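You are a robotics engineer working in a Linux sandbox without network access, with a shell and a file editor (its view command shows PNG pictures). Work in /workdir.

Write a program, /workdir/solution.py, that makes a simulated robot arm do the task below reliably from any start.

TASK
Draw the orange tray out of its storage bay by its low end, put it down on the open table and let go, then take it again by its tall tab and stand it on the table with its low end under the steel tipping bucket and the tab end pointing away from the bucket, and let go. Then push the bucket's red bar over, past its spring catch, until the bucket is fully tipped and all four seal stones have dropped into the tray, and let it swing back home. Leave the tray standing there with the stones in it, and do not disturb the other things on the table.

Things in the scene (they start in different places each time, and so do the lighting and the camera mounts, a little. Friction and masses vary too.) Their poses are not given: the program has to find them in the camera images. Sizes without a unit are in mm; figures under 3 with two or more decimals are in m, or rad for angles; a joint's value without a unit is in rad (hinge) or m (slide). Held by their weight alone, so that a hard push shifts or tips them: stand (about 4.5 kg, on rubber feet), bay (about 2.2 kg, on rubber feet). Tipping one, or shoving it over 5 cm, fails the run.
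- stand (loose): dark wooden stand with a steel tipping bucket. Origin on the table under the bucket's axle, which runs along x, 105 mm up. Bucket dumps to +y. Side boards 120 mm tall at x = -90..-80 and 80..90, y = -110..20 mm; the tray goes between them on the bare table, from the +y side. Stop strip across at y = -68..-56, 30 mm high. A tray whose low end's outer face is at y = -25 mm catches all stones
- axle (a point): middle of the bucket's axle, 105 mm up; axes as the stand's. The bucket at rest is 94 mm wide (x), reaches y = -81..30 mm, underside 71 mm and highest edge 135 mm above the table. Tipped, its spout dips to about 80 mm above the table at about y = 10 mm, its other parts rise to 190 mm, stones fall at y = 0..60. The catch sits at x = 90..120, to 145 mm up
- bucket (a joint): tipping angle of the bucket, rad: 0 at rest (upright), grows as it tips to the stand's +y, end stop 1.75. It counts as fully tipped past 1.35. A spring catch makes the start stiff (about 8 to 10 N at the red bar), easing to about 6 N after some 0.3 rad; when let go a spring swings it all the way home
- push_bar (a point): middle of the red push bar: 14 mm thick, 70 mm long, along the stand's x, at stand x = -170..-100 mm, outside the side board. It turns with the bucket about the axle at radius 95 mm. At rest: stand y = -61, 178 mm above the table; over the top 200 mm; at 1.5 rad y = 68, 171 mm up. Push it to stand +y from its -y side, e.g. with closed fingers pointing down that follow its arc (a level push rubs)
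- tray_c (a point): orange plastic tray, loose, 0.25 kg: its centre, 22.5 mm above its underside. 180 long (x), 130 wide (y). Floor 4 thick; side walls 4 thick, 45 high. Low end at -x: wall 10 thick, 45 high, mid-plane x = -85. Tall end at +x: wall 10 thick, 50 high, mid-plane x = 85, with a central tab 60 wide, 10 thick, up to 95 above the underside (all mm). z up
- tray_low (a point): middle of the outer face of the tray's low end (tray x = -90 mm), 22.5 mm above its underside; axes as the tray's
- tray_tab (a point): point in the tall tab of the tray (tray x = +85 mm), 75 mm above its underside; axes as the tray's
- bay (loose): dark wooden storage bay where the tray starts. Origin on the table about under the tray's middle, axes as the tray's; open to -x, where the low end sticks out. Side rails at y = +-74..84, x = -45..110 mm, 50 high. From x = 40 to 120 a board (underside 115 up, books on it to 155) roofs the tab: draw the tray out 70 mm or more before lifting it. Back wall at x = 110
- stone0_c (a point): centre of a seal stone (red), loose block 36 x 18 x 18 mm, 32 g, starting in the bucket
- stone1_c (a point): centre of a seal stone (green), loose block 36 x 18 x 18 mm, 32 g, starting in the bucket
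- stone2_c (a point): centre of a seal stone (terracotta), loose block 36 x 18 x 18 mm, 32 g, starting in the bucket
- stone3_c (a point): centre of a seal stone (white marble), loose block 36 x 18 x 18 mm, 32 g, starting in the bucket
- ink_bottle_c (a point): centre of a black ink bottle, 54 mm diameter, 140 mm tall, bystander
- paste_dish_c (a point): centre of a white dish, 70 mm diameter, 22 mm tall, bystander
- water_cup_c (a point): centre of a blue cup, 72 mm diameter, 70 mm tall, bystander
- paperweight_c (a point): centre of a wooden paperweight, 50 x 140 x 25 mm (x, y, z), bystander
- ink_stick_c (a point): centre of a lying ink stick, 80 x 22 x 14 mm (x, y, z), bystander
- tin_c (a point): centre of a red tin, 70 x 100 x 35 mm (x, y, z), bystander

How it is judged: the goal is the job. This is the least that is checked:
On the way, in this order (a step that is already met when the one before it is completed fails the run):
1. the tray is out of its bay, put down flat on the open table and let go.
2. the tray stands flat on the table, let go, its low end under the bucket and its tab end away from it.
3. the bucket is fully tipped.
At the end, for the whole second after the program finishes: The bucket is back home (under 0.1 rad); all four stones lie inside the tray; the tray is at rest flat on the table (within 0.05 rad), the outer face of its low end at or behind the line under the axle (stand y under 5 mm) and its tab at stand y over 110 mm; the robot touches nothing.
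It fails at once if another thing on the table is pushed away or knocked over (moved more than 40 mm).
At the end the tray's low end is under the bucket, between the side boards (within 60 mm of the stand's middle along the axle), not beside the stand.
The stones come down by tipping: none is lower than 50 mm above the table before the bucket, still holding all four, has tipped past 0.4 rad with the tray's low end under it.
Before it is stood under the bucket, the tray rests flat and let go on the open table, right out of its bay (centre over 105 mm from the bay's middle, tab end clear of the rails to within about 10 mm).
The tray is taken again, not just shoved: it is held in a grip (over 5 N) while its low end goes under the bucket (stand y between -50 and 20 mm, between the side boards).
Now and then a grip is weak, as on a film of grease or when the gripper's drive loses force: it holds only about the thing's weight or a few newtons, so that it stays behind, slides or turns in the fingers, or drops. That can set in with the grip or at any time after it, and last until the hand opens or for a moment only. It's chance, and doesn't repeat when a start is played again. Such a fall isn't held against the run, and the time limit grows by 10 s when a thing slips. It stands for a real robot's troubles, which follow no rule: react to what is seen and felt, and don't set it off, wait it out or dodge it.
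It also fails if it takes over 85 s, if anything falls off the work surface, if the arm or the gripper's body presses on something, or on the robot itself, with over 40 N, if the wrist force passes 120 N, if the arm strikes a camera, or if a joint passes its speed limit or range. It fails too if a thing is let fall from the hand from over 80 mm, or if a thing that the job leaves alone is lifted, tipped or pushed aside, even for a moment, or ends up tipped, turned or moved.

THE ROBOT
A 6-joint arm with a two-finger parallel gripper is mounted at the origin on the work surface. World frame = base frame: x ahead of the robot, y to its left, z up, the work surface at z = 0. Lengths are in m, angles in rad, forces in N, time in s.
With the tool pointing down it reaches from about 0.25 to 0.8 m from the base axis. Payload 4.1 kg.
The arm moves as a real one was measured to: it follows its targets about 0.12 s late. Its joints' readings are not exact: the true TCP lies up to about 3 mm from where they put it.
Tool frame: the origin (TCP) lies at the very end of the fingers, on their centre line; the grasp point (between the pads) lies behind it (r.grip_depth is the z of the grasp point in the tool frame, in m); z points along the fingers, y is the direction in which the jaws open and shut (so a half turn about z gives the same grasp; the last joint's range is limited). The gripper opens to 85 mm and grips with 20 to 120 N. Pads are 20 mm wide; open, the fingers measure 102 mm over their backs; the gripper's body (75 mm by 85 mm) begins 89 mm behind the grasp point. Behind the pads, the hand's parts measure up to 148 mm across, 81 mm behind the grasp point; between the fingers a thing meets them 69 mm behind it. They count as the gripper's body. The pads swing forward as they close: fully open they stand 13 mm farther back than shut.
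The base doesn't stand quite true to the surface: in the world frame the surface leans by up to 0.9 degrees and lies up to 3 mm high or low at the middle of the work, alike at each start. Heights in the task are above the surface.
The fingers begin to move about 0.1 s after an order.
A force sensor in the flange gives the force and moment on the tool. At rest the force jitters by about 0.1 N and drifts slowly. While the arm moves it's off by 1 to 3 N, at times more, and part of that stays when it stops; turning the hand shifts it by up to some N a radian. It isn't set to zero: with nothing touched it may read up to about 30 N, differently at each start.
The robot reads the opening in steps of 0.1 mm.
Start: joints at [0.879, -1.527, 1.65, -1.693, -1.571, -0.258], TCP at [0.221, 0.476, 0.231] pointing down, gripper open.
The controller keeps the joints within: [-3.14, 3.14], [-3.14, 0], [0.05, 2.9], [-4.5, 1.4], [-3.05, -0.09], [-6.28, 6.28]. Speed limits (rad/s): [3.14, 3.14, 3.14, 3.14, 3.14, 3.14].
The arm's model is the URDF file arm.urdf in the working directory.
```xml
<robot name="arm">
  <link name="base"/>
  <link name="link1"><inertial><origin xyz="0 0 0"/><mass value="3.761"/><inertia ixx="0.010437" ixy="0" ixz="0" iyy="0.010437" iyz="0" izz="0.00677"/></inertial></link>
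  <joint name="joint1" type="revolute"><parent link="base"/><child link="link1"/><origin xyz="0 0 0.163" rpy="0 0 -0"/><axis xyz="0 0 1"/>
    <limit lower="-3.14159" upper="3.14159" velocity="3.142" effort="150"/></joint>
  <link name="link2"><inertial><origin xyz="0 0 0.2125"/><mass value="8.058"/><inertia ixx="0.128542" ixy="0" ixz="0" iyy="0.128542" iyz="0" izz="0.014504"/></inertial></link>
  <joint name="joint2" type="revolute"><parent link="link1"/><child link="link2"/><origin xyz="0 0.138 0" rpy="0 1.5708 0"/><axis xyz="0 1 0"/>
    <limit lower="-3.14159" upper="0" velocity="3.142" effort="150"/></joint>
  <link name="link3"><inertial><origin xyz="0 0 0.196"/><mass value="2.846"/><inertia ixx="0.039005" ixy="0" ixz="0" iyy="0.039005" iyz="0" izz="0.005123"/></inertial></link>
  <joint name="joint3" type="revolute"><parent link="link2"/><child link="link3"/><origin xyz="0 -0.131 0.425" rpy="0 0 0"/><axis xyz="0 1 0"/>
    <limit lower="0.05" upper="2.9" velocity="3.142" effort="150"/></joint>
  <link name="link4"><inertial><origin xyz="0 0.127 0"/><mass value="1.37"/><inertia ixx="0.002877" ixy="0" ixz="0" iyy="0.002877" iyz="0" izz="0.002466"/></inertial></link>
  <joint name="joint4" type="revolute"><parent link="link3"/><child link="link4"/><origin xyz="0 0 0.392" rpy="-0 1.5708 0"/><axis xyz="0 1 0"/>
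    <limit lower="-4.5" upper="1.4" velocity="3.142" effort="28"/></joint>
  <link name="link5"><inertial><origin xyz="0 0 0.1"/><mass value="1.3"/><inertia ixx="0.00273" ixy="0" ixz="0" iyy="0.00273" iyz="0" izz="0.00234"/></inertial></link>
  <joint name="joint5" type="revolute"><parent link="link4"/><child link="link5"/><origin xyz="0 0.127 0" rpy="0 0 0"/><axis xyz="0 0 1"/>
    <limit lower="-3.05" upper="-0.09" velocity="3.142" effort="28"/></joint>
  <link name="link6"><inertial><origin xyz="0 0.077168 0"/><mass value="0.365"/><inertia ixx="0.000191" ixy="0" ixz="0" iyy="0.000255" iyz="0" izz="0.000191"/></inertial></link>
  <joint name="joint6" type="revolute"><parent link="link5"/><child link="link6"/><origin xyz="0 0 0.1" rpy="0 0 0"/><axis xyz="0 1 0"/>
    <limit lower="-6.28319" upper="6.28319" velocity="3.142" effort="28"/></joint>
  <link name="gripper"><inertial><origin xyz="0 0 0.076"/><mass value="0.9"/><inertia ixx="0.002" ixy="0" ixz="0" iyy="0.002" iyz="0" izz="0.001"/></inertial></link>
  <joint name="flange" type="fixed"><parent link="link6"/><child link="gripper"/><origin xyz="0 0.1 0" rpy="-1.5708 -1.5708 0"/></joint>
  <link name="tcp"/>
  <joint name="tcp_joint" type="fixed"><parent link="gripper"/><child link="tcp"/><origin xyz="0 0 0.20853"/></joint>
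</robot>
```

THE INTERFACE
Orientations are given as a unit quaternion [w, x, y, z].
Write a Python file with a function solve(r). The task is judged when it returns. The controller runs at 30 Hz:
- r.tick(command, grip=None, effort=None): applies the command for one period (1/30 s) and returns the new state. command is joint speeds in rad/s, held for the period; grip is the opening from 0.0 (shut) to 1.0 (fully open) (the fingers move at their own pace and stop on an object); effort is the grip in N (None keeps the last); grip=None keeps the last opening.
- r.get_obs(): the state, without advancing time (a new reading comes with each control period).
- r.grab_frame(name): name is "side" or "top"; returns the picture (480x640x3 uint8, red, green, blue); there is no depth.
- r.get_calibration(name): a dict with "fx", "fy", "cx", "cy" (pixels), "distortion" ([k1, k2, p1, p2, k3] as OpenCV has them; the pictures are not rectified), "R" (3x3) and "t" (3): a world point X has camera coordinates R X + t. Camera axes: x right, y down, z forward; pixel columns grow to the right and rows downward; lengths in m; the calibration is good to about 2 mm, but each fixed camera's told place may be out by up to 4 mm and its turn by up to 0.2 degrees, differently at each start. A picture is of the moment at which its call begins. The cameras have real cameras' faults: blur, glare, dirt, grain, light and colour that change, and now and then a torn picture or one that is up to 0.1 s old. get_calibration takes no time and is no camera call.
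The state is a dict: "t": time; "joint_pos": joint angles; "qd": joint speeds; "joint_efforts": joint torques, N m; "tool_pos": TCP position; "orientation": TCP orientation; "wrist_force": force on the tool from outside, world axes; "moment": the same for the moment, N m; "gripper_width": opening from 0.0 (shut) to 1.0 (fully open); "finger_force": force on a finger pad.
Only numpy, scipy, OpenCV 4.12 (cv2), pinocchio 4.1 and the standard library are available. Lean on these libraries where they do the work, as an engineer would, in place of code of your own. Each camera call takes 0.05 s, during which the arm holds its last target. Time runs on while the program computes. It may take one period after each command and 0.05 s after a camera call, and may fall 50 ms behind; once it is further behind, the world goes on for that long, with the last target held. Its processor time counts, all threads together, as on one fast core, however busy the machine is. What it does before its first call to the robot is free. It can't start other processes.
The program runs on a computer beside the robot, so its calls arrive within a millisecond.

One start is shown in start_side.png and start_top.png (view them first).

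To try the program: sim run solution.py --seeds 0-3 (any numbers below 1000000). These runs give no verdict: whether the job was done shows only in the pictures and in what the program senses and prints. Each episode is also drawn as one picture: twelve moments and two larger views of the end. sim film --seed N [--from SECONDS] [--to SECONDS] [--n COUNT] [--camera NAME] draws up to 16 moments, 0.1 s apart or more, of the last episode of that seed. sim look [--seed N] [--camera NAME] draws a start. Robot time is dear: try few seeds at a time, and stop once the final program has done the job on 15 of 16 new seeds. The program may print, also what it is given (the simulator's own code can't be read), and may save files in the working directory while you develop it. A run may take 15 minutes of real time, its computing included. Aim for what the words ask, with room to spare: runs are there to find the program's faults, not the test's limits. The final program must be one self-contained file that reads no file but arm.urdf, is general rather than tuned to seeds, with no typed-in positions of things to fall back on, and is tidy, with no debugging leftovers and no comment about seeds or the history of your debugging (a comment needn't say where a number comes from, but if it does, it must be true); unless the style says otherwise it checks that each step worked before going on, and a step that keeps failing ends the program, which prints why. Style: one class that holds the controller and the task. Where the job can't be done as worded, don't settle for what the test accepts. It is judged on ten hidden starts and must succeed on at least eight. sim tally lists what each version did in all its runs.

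View /workdir/start_side.png

View /workdir/start_top.png

```bash
cd /workdir; ls -la; sim --help; nproc; python -V; python -c "import matplotlib"
```

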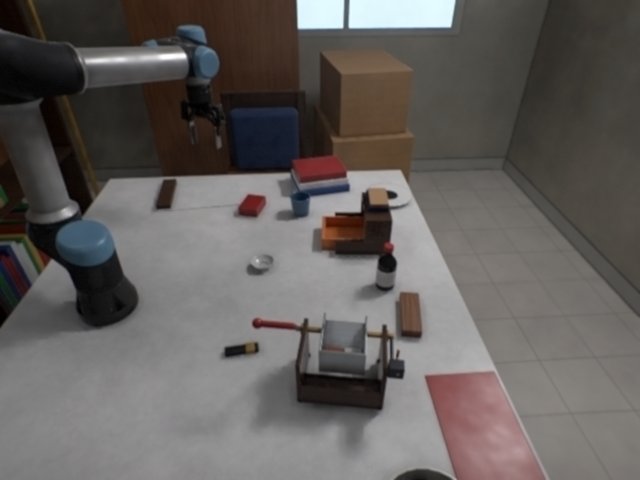

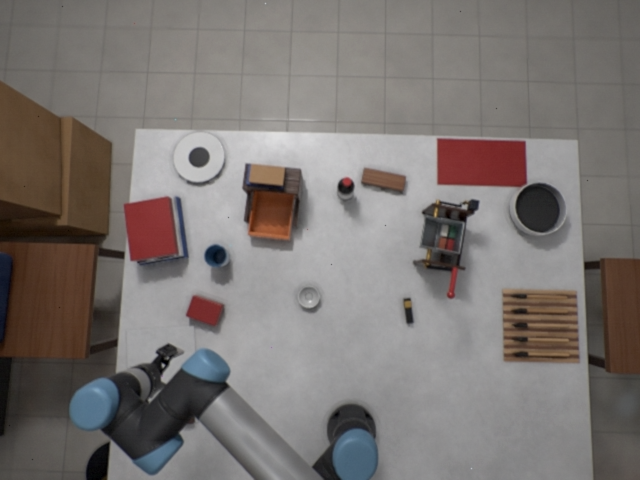

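```text
total 624
drwxr-xr-x  3 agent agent   4096 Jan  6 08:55 .
drwxr-xr-x 23 root  root    4096 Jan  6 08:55 ..
-rw-r--r--  1 agent agent   2854 Jan  1  1970 arm.urdf
drwxr-xr-x  2 agent agent   4096 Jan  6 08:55 pics
-rw-r--r--  1 agent agent 305605 Jan  1  1970 start_side.png
-rw-r--r--  1 agent agent 311528 Jan  1  1970 start_top.png
usage: sim [-h] {run,look,film,tally} ...

positional arguments:
  {run,look,film,tally}

options:
  -h, --help            show this help message and exit
4
Python 3.13.15
Traceback (most recent call last):
  File "<string>", line 1, in <module>
    import matplotlib
ModuleNotFoundError: No module named 'matplotlib'
```

```bash
cd /workdir; sim run --help; sim look --help; sim film --help; sim tally --help; ls pics; python -c "
import cv2
for n,b in (('top',(200,130,520,340)),('side',(200,160,460,420))):
    im=cv2.imread(f'start_{n}.png')[b[1]:b[3],b[0]:b[2]]
    cv2.imwrite(f'z_{n}.png',cv2.resize(im,None,fx=4,fy=4,interpolation=cv2.INTER_CUBIC))
"
```

View /workdir/z_top.png

View /workdir/z_side.png

```text
usage: sim run [-h] [--seeds SEEDS] [--film] program

positional arguments:
  program

options:
  -h, --help     show this help message and exit
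  --seeds SEEDS
  --film
usage: sim look [-h] [--seed SEED] [--camera CAMERA]

options:
  -h, --help       show this help message and exit
  --seed SEED
  --camera CAMERA
usage: sim film [-h] [--seed SEED] [--from START] [--to STOP] [--n N]
                [--camera CAMERA]

options:
  -h, --help       show this help message and exit
  --seed SEED
  --from START
  --to STOP
  --n N
  --camera CAMERA
usage: sim tally [-h] [program]

positional arguments:
  program

options:
  -h, --help  show this help message and exit
```

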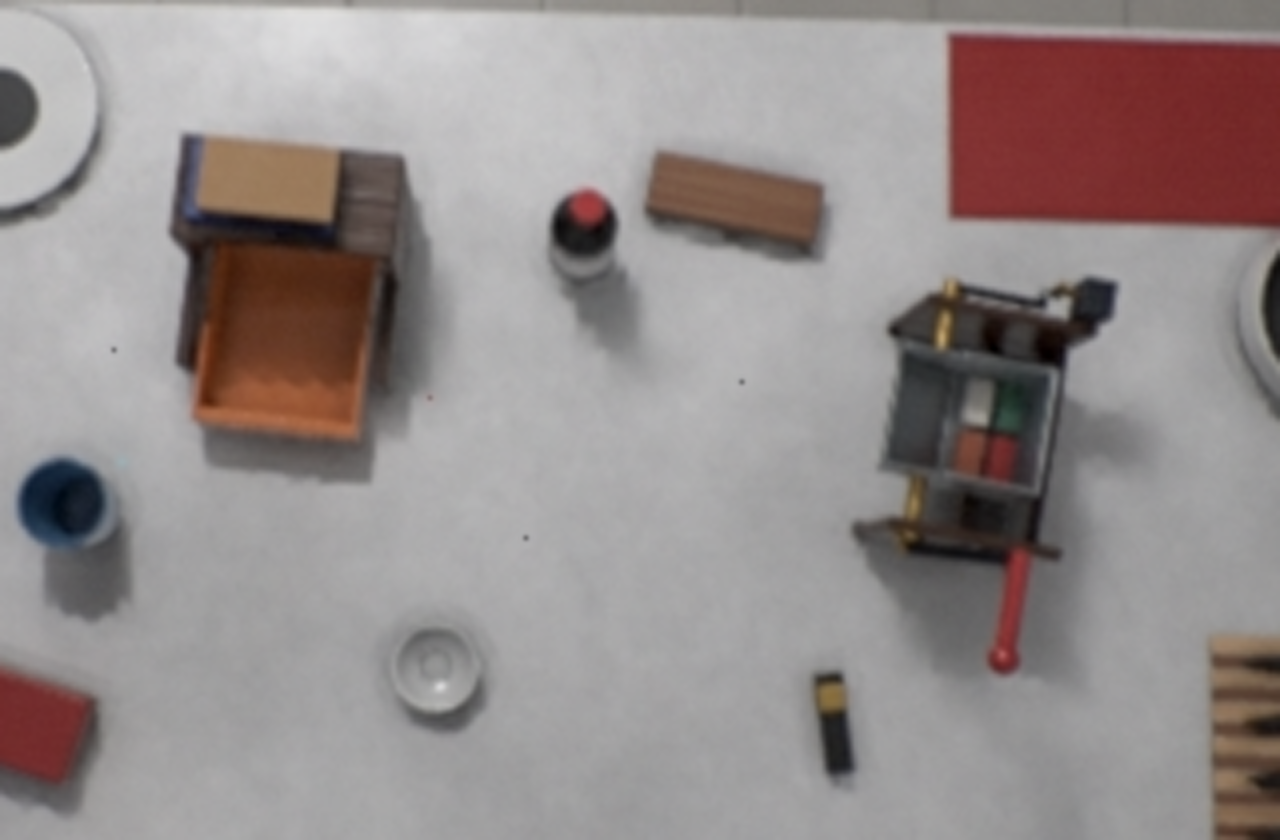

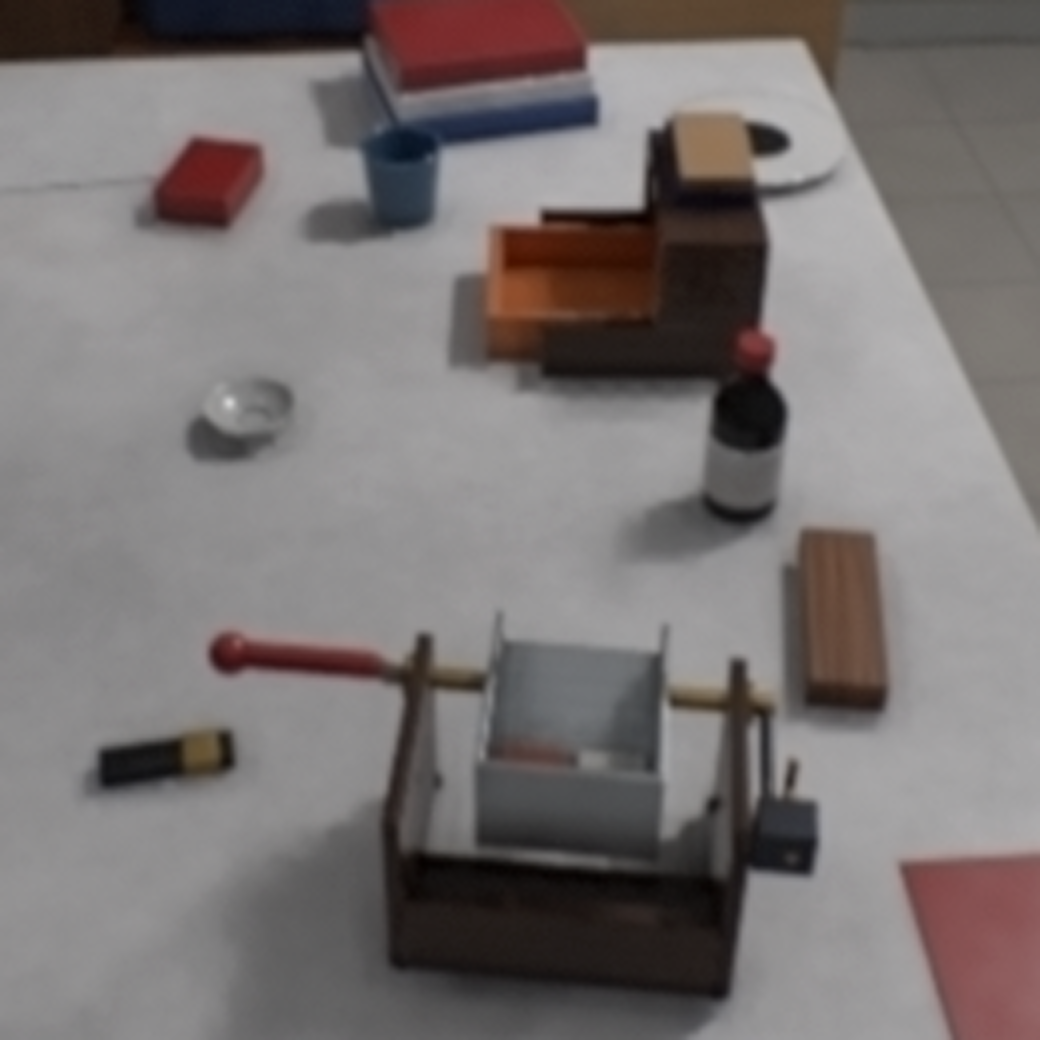

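```bash
cd /workdir; for s in 0 1 2 3 4 5 6 7 8 9 10 11; do sim look --seed $s --camera top; sim look --seed $s --camera side; done; ls pics
```

```text
picture: /workdir/pics/look_1.png
picture: /workdir/pics/look_2.png
picture: /workdir/pics/look_3.png
picture: /workdir/pics/look_4.png
picture: /workdir/pics/look_5.png
picture: /workdir/pics/look_6.png
picture: /workdir/pics/look_7.png
picture: /workdir/pics/look_8.png
picture: /workdir/pics/look_9.png
picture: /workdir/pics/look_10.png
picture: /workdir/pics/look_11.png
picture: /workdir/pics/look_12.png
picture: /workdir/pics/look_13.png
picture: /workdir/pics/look_14.png
picture: /workdir/pics/look_15.png
picture: /workdir/pics/look_16.png
picture: /workdir/pics/look_17.png
picture: /workdir/pics/look_18.png
picture: /workdir/pics/look_19.png
picture: /workdir/pics/look_20.png
picture: /workdir/pics/look_21.png
picture: /workdir/pics/look_22.png
picture: /workdir/pics/look_23.png
picture: /workdir/pics/look_24.png
look_1.png
look_10.png
look_11.png
look_12.png
look_13.png
look_14.png
look_15.png
look_16.png
look_17.png
look_18.png
look_19.png
look_2.png
look_20.png
look_21.png
look_22.png
look_23.png
look_24.png
look_3.png
look_4.png
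look_5.png
look_6.png
look_7.png
look_8.png
look_9.png
```

```bash
cd /workdir; python -c "
import cv2,numpy as np
print(cv2.imread('pics/look_1.png').shape)
for k,n in ((1,'top'),(2,'side')):
    ims=[cv2.imread(f'pics/look_{2*i+k}.png') for i in range(12)]
    ims=[i[90:440,100:620] if k==1 else i[130:480,60:580] for i in ims]
    cv2.imwrite(f'm_{n}.png',np.vstack([np.hstack(ims[i:i+3]) for i in range(0,12,3)]))
"
```

View /workdir/m_top.png

View /workdir/m_side.png

```text
(480, 640, 3)
```

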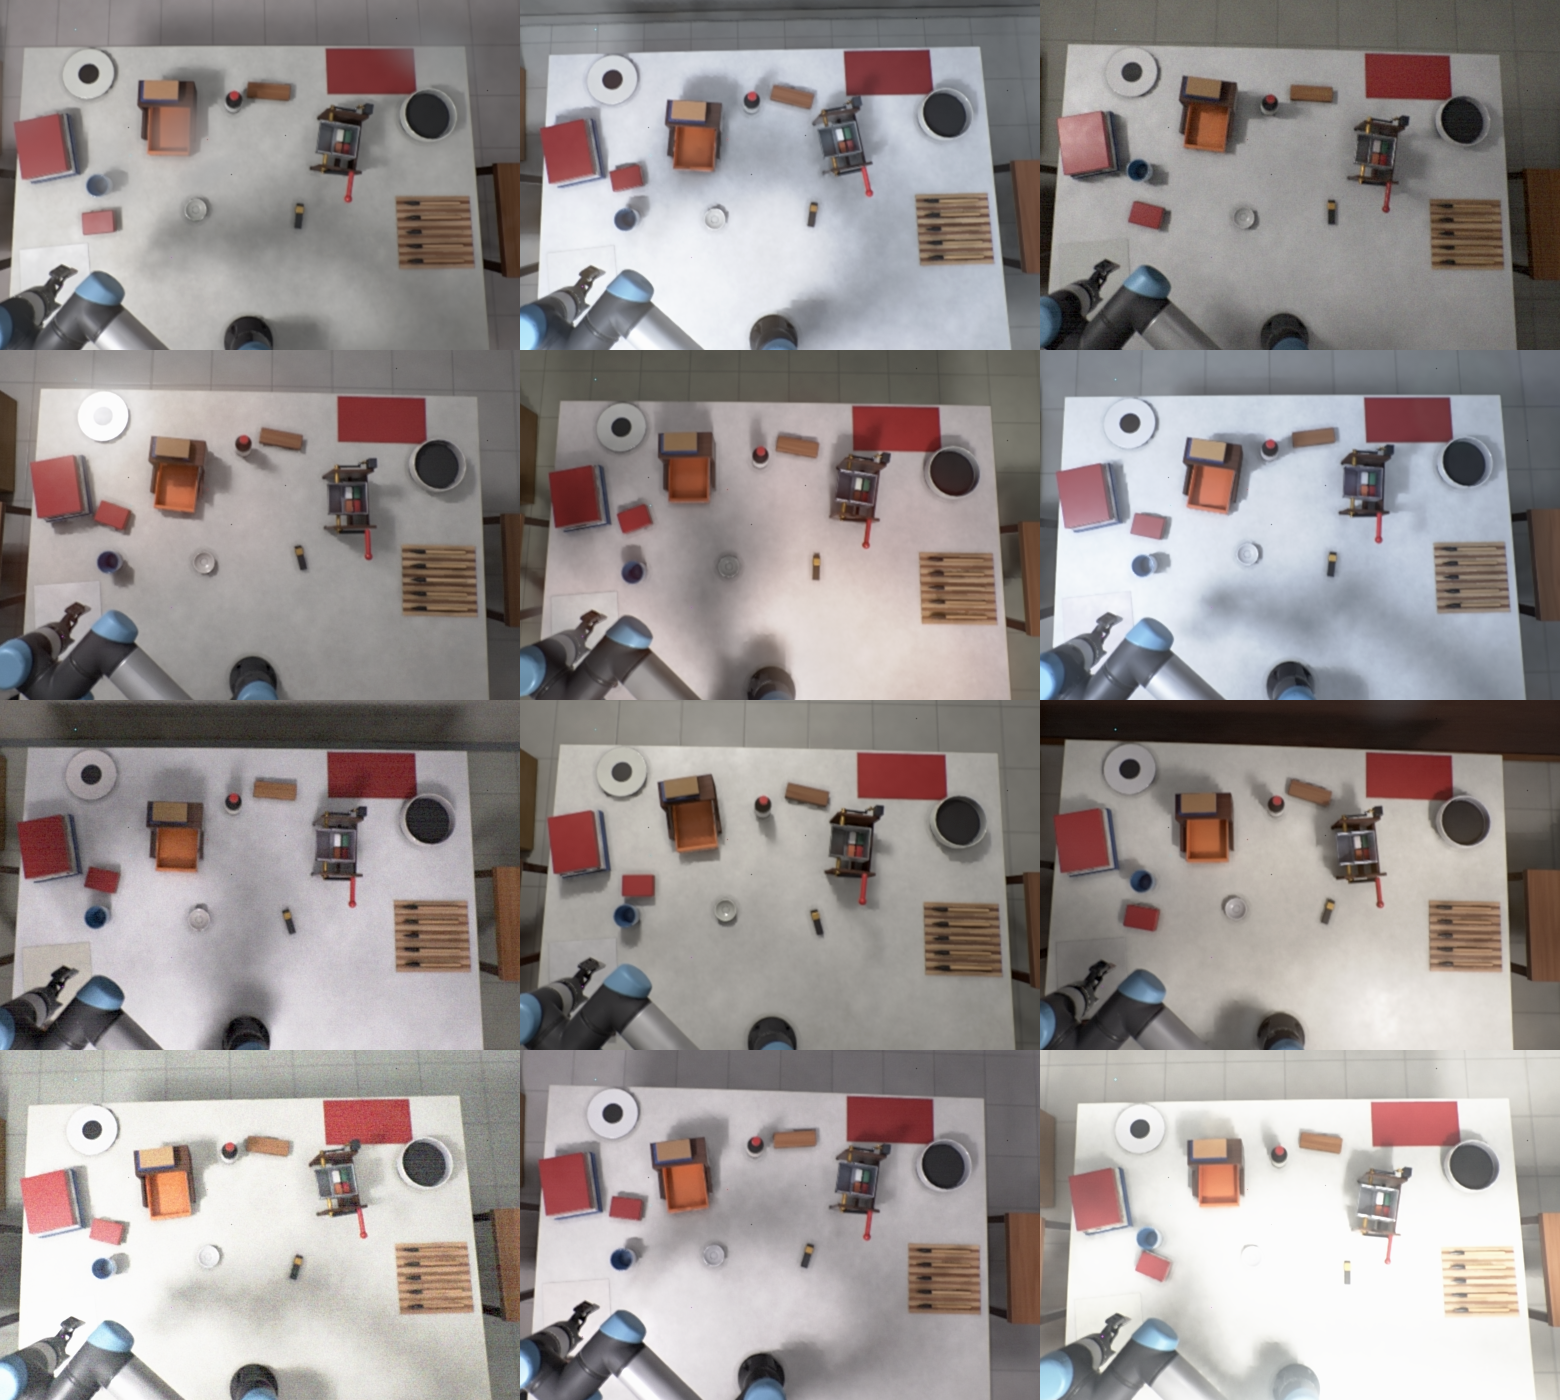

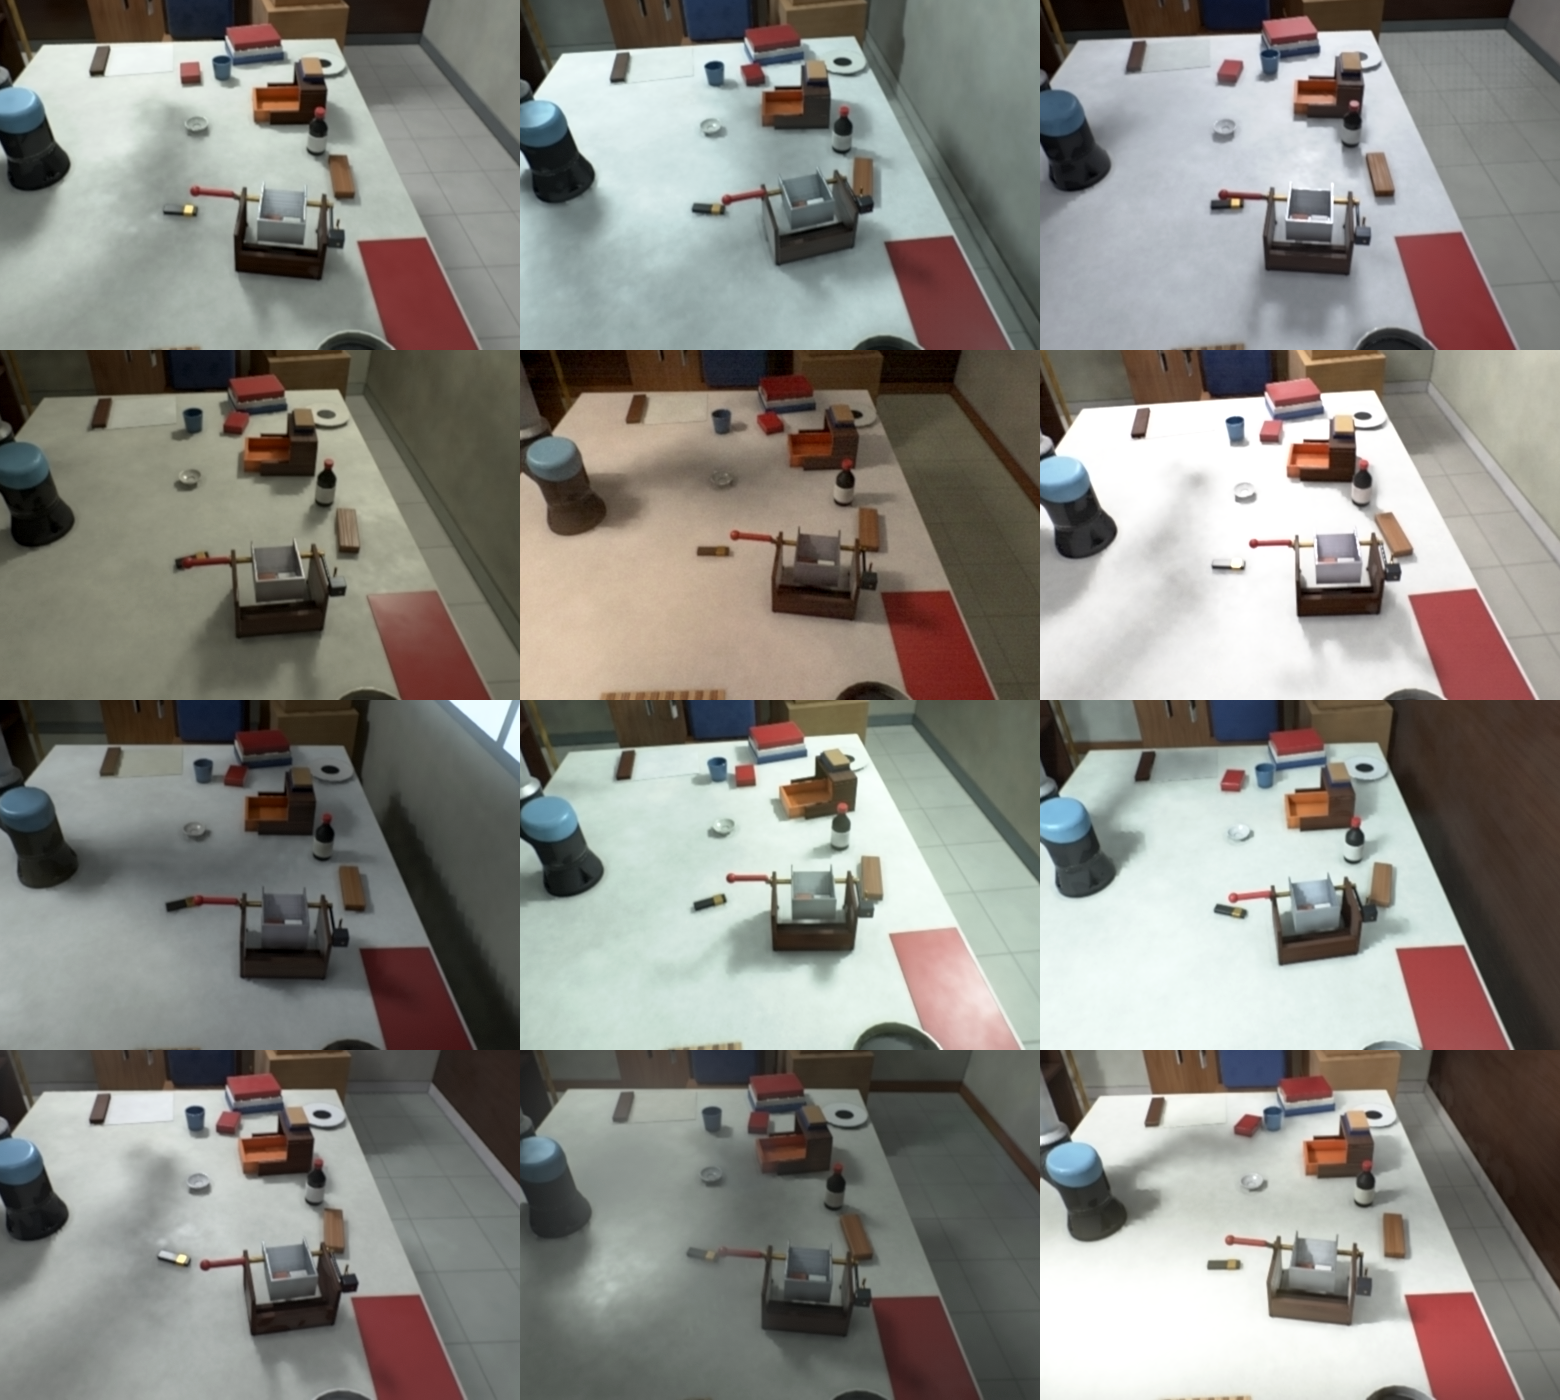

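```bash
cd /workdir; mkdir -p data; cat > cap.py <<'E'
import numpy as np, pickle, os, time
def solve(r):
    d={'obs':r.get_obs(),'gd':r.grip_depth}
    for n in ('top','side'):
        d[n+'_cal']=r.get_calibration(n); d[n]=[]
    for i in range(4):
        for n in ('top','side'): d[n].append(r.grab_frame(n))
    k=int(d['top'][0].astype(np.int64).sum())
    f=f'data/cap_{time.time_ns()}_{k}.pkl'
    pickle.dump(d,open(f,'wb')); print(f, r.grip_depth, r.get_obs()['t'])
    print(d['top_cal'],d['side_cal'],d['obs'])
E
time sim run cap.py --seeds 0-1; ls data
```

```text
seed 0: ran (1.7 s)
  peaks (forces smoothed over 0.04 s; joint_speed as a share of its limit): {'wrist_N': 0.04, 'joint_speed': 0.0}
  printed:
    data/cap_1799227581556644285_114510787.pkl -0.0188 0.4
    {'fx': 390.29, 'fy': 389.74, 'cx': 325.39, 'cy': 240.27, 'distortion': array([-0.05142,  0.05872, -0.00047,  0.00085, -0.01933]), 'R': array([[-0.00585432, -0.99991496,  0.01165372],
           [-0.99369881,  0.00451269, -0.11199249],
           [ 0.11193038, -0.01223593, -0.99364072]]), 't': array([0.07194777, 0.59238913, 1.19814262])} {'fx': 425.72, 'fy': 425.72, 'cx': 319.5, 'cy': 239.5, 'distortion': array([-0.05,  0.06,  0.  ,  0.  ,  0.  ]), 'R': array([[ 9.97704016e-01, -6.77179724e-02,  9.86502183e-04],
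           [-3.87322385e-02, -5.82478654e-01, -8.11922675e-01],
           [ 5.55563738e-02,  8.10020304e-01, -5.83764161e-01]]), 't': array([-0.5799275 ,  0.16421034,  1.11988324])} {'t': 0.0, 'joint_pos': array([ 0.878892, -1.527096,  1.649604, -1.6932  , -1.5708  , -0.258108]), 'qd': array([ 3.69560916e-04, -1.14835490e-04, -6.70713151e-04, -5.41641848e-04,
           -7.61545419e-04, -3.34738618e-05]), 'joint_efforts': array([-2.13773420e-01, -2.43170649e+01, -2.30043332e+01, -2.54135956e+00,
           -1.37578480e-03,  4.06661138e-03]), 'tool_pos': array([0.22066556, 0.47635777, 0.23115472]), 'orientation': array([ 1.76812055e-05,  8.42709475e-01,  5.38368590e-01, -4.91097558e-05]), 'wrist_force': array([  3.74423619,   6.65518766, -11.1129132 ]), 'moment': array([ 0.15736454, -0.21108279, -0.07184619]), 'finger_force': 0.0, 'gripper_width': 0.9993793911007026}
seed 1: ran (1.7 s)
  peaks (forces smoothed over 0.04 s; joint_speed as a share of its limit): {'wrist_N': 0.04, 'joint_speed': 0.0}
  printed:
    data/cap_1799227581690414161_132201833.pkl -0.0188 0.4
    {'fx': 390.29, 'fy': 389.74, 'cx': 325.39, 'cy': 240.27, 'distortion': array([-0.05142,  0.05872, -0.00047,  0.00085, -0.01933]), 'R': array([[-0.02007835, -0.99976928,  0.00763204],
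           [-0.99245943,  0.01900717, -0.12109087],
           [ 0.12091787, -0.01000579, -0.99261209]]), 't': array([0.09301801, 0.58986622, 1.21698263])} {'fx': 425.72, 'fy': 425.72, 'cx': 319.5, 'cy': 239.5, 'distortion': array([-0.05,  0.06,  0.  ,  0.  ,  0.  ]), 'R': array([[ 0.99570788, -0.08760165, -0.02986244],
           [-0.07598731, -0.58957642, -0.80413032],
           [ 0.05283696,  0.80294806, -0.5937025 ]]), 't': array([-0.56943105,  0.19142296,  1.11969274])} {'t': 0.0, 'joint_pos': array([ 0.878904, -1.527096,  1.649604, -1.6932  , -1.5708  , -0.258096]), 'qd': array([-0.00015725,  0.00025653, -0.00055835, -0.00025629,  0.00070441,
            0.00063124]), 'joint_efforts': array([-2.11574847e-01, -2.43303596e+01, -2.29993153e+01, -2.53985391e+00,
            9.82765687e-03,  9.45251536e-03]), 'tool_pos': array([0.22065985, 0.47636041, 0.23115472]), 'orientation': array([ 1.76817949e-05,  8.42709475e-01,  5.38368590e-01, -4.91095436e-05]), 'wrist_force': array([ 0.84153815, -6.73047725, -2.87602672]), 'moment': array([-0.05606781,  0.03727131, -0.07965126]), 'finger_force': 0.0, 'gripper_width': 0.9993793911007026}
2 run
cap_1799227581556644285_114510787.pkl
cap_1799227581690414161_132201833.pkl

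real	0m4.001s
user	0m0.026s
sys	0m0.004s
```

```bash
cd /workdir; sed -i '/print(d\[/d' cap.py; sim run cap.py --seeds 2-19 | grep -E "data/|seed" | paste - - | awk '{print $2,$6}' > map.txt; cat map.txt; while read s f; do mv $f data/s${s%:}.pkl; done < map.txt; mv data/cap*114510787.pkl data/s0.pkl; mv data/cap*132201833.pkl data/s1.pkl; ls data
```

```text
2: data/cap_1799227593019481684_92597837.pkl
3: data/cap_1799227592988701782_103278928.pkl
4: data/cap_1799227593171323103_106409102.pkl
5: data/cap_1799227592985428570_129846872.pkl
6: data/cap_1799227598361192765_115550498.pkl
7: data/cap_1799227598205372573_104963056.pkl
8: data/cap_1799227598385321582_91271620.pkl
9: data/cap_1799227598743590388_160182899.pkl
10: data/cap_1799227603616864624_122713549.pkl
11: data/cap_1799227603441311398_168397801.pkl
12: data/cap_1799227604271851482_121516526.pkl
13: data/cap_1799227604581280654_92076782.pkl
14: data/cap_1799227609385436420_106597572.pkl
15: data/cap_1799227609400537751_107378833.pkl
16: data/cap_1799227610239961311_120488023.pkl
17: data/cap_1799227611064369501_115638045.pkl
18: data/cap_1799227614191225457_172520315.pkl
19: data/cap_1799227614203004036_100618567.pkl
s0.pkl
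s1.pkl
s10.pkl
s11.pkl
s12.pkl
s13.pkl
s14.pkl
s15.pkl
s16.pkl
s17.pkl
s18.pkl
s19.pkl
s2.pkl
s3.pkl
s4.pkl
s5.pkl
s6.pkl
s7.pkl
s8.pkl
s9.pkl
```

```bash
cd /workdir; cat > u.py <<'E'
import numpy as np, cv2, pickle
def load(s): return pickle.load(open(f'data/s{s}.pkl','rb'))
def proj(c,P):
    K=np.array([[c['fx'],0,c['cx']],[0,c['fy'],c['cy']],[0,0,1]])
    P=np.asarray(P,float)
    return cv2.projectPoints(P.reshape(-1,3),cv2.Rodrigues(c['R'])[0],c['t'],K,c['distortion'])[0].reshape(P.shape[:-1]+(2,))
def avg(d,n): return np.mean(d[n],0).astype(np.uint8)
E
python -c "
from u import *
d=load(7)
for n in ('top','side'):
    c=d[n+'_cal'];print(-c['R'].T@c['t'])
xs=np.arange(.95,0.0,-.001);ys=np.arange(.65,-.65,-.001)
X,Y=np.meshgrid(xs,ys,indexing='ij')
uv=proj(d['top_cal'],np.dstack([X,Y,0*X])).astype(np.float32)
im=cv2.remap(avg(d,'top'),uv[...,0],uv[...,1],cv2.INTER_CUBIC)[...,::-1].copy()
for x in np.arange(0,1,.1): cv2.line(im,(0,int((.95-x)*1000)),(1300,int((.95-x)*1000)),(0,255,0));cv2.putText(im,'%.1f'%x,(0,int((.95-x)*1000)),0,.5,(255,0,0))
for y in np.arange(-.6,.7,.1): cv2.line(im,(int((.65-y)*1000),0),(int((.65-y)*1000),950),(0,255,0));cv2.putText(im,'%.1f'%y,(int((.65-y)*1000),20),0,.5,(255,0,0))
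cv2.imwrite('o.png',im)
rows=[]
for s in (7,1,5):
    d=load(s);r=[]
    for n,P,h in (('top',[.58,-.28,.1],60),('side',[.58,-.28,.1],95),('top',[.6,.24,.05],60)):
        u,v=proj(d[n+'_cal'],P).astype(int)
        r.append(cv2.resize(avg(d,n)[v-h:v+h,u-h:u+h,::-1],(560,560),interpolation=cv2.INTER_CUBIC))
    rows.append(np.hstack(r))
cv2.imwrite('z.png',(255*(np.vstack(rows)/255)**.7).astype(np.uint8))
"
```

View /workdir/o.png

View /workdir/z.png

```text
[0.43728897 0.08543532 1.26231164]
[ 0.504954   -0.85594056  0.8070648 ]
```

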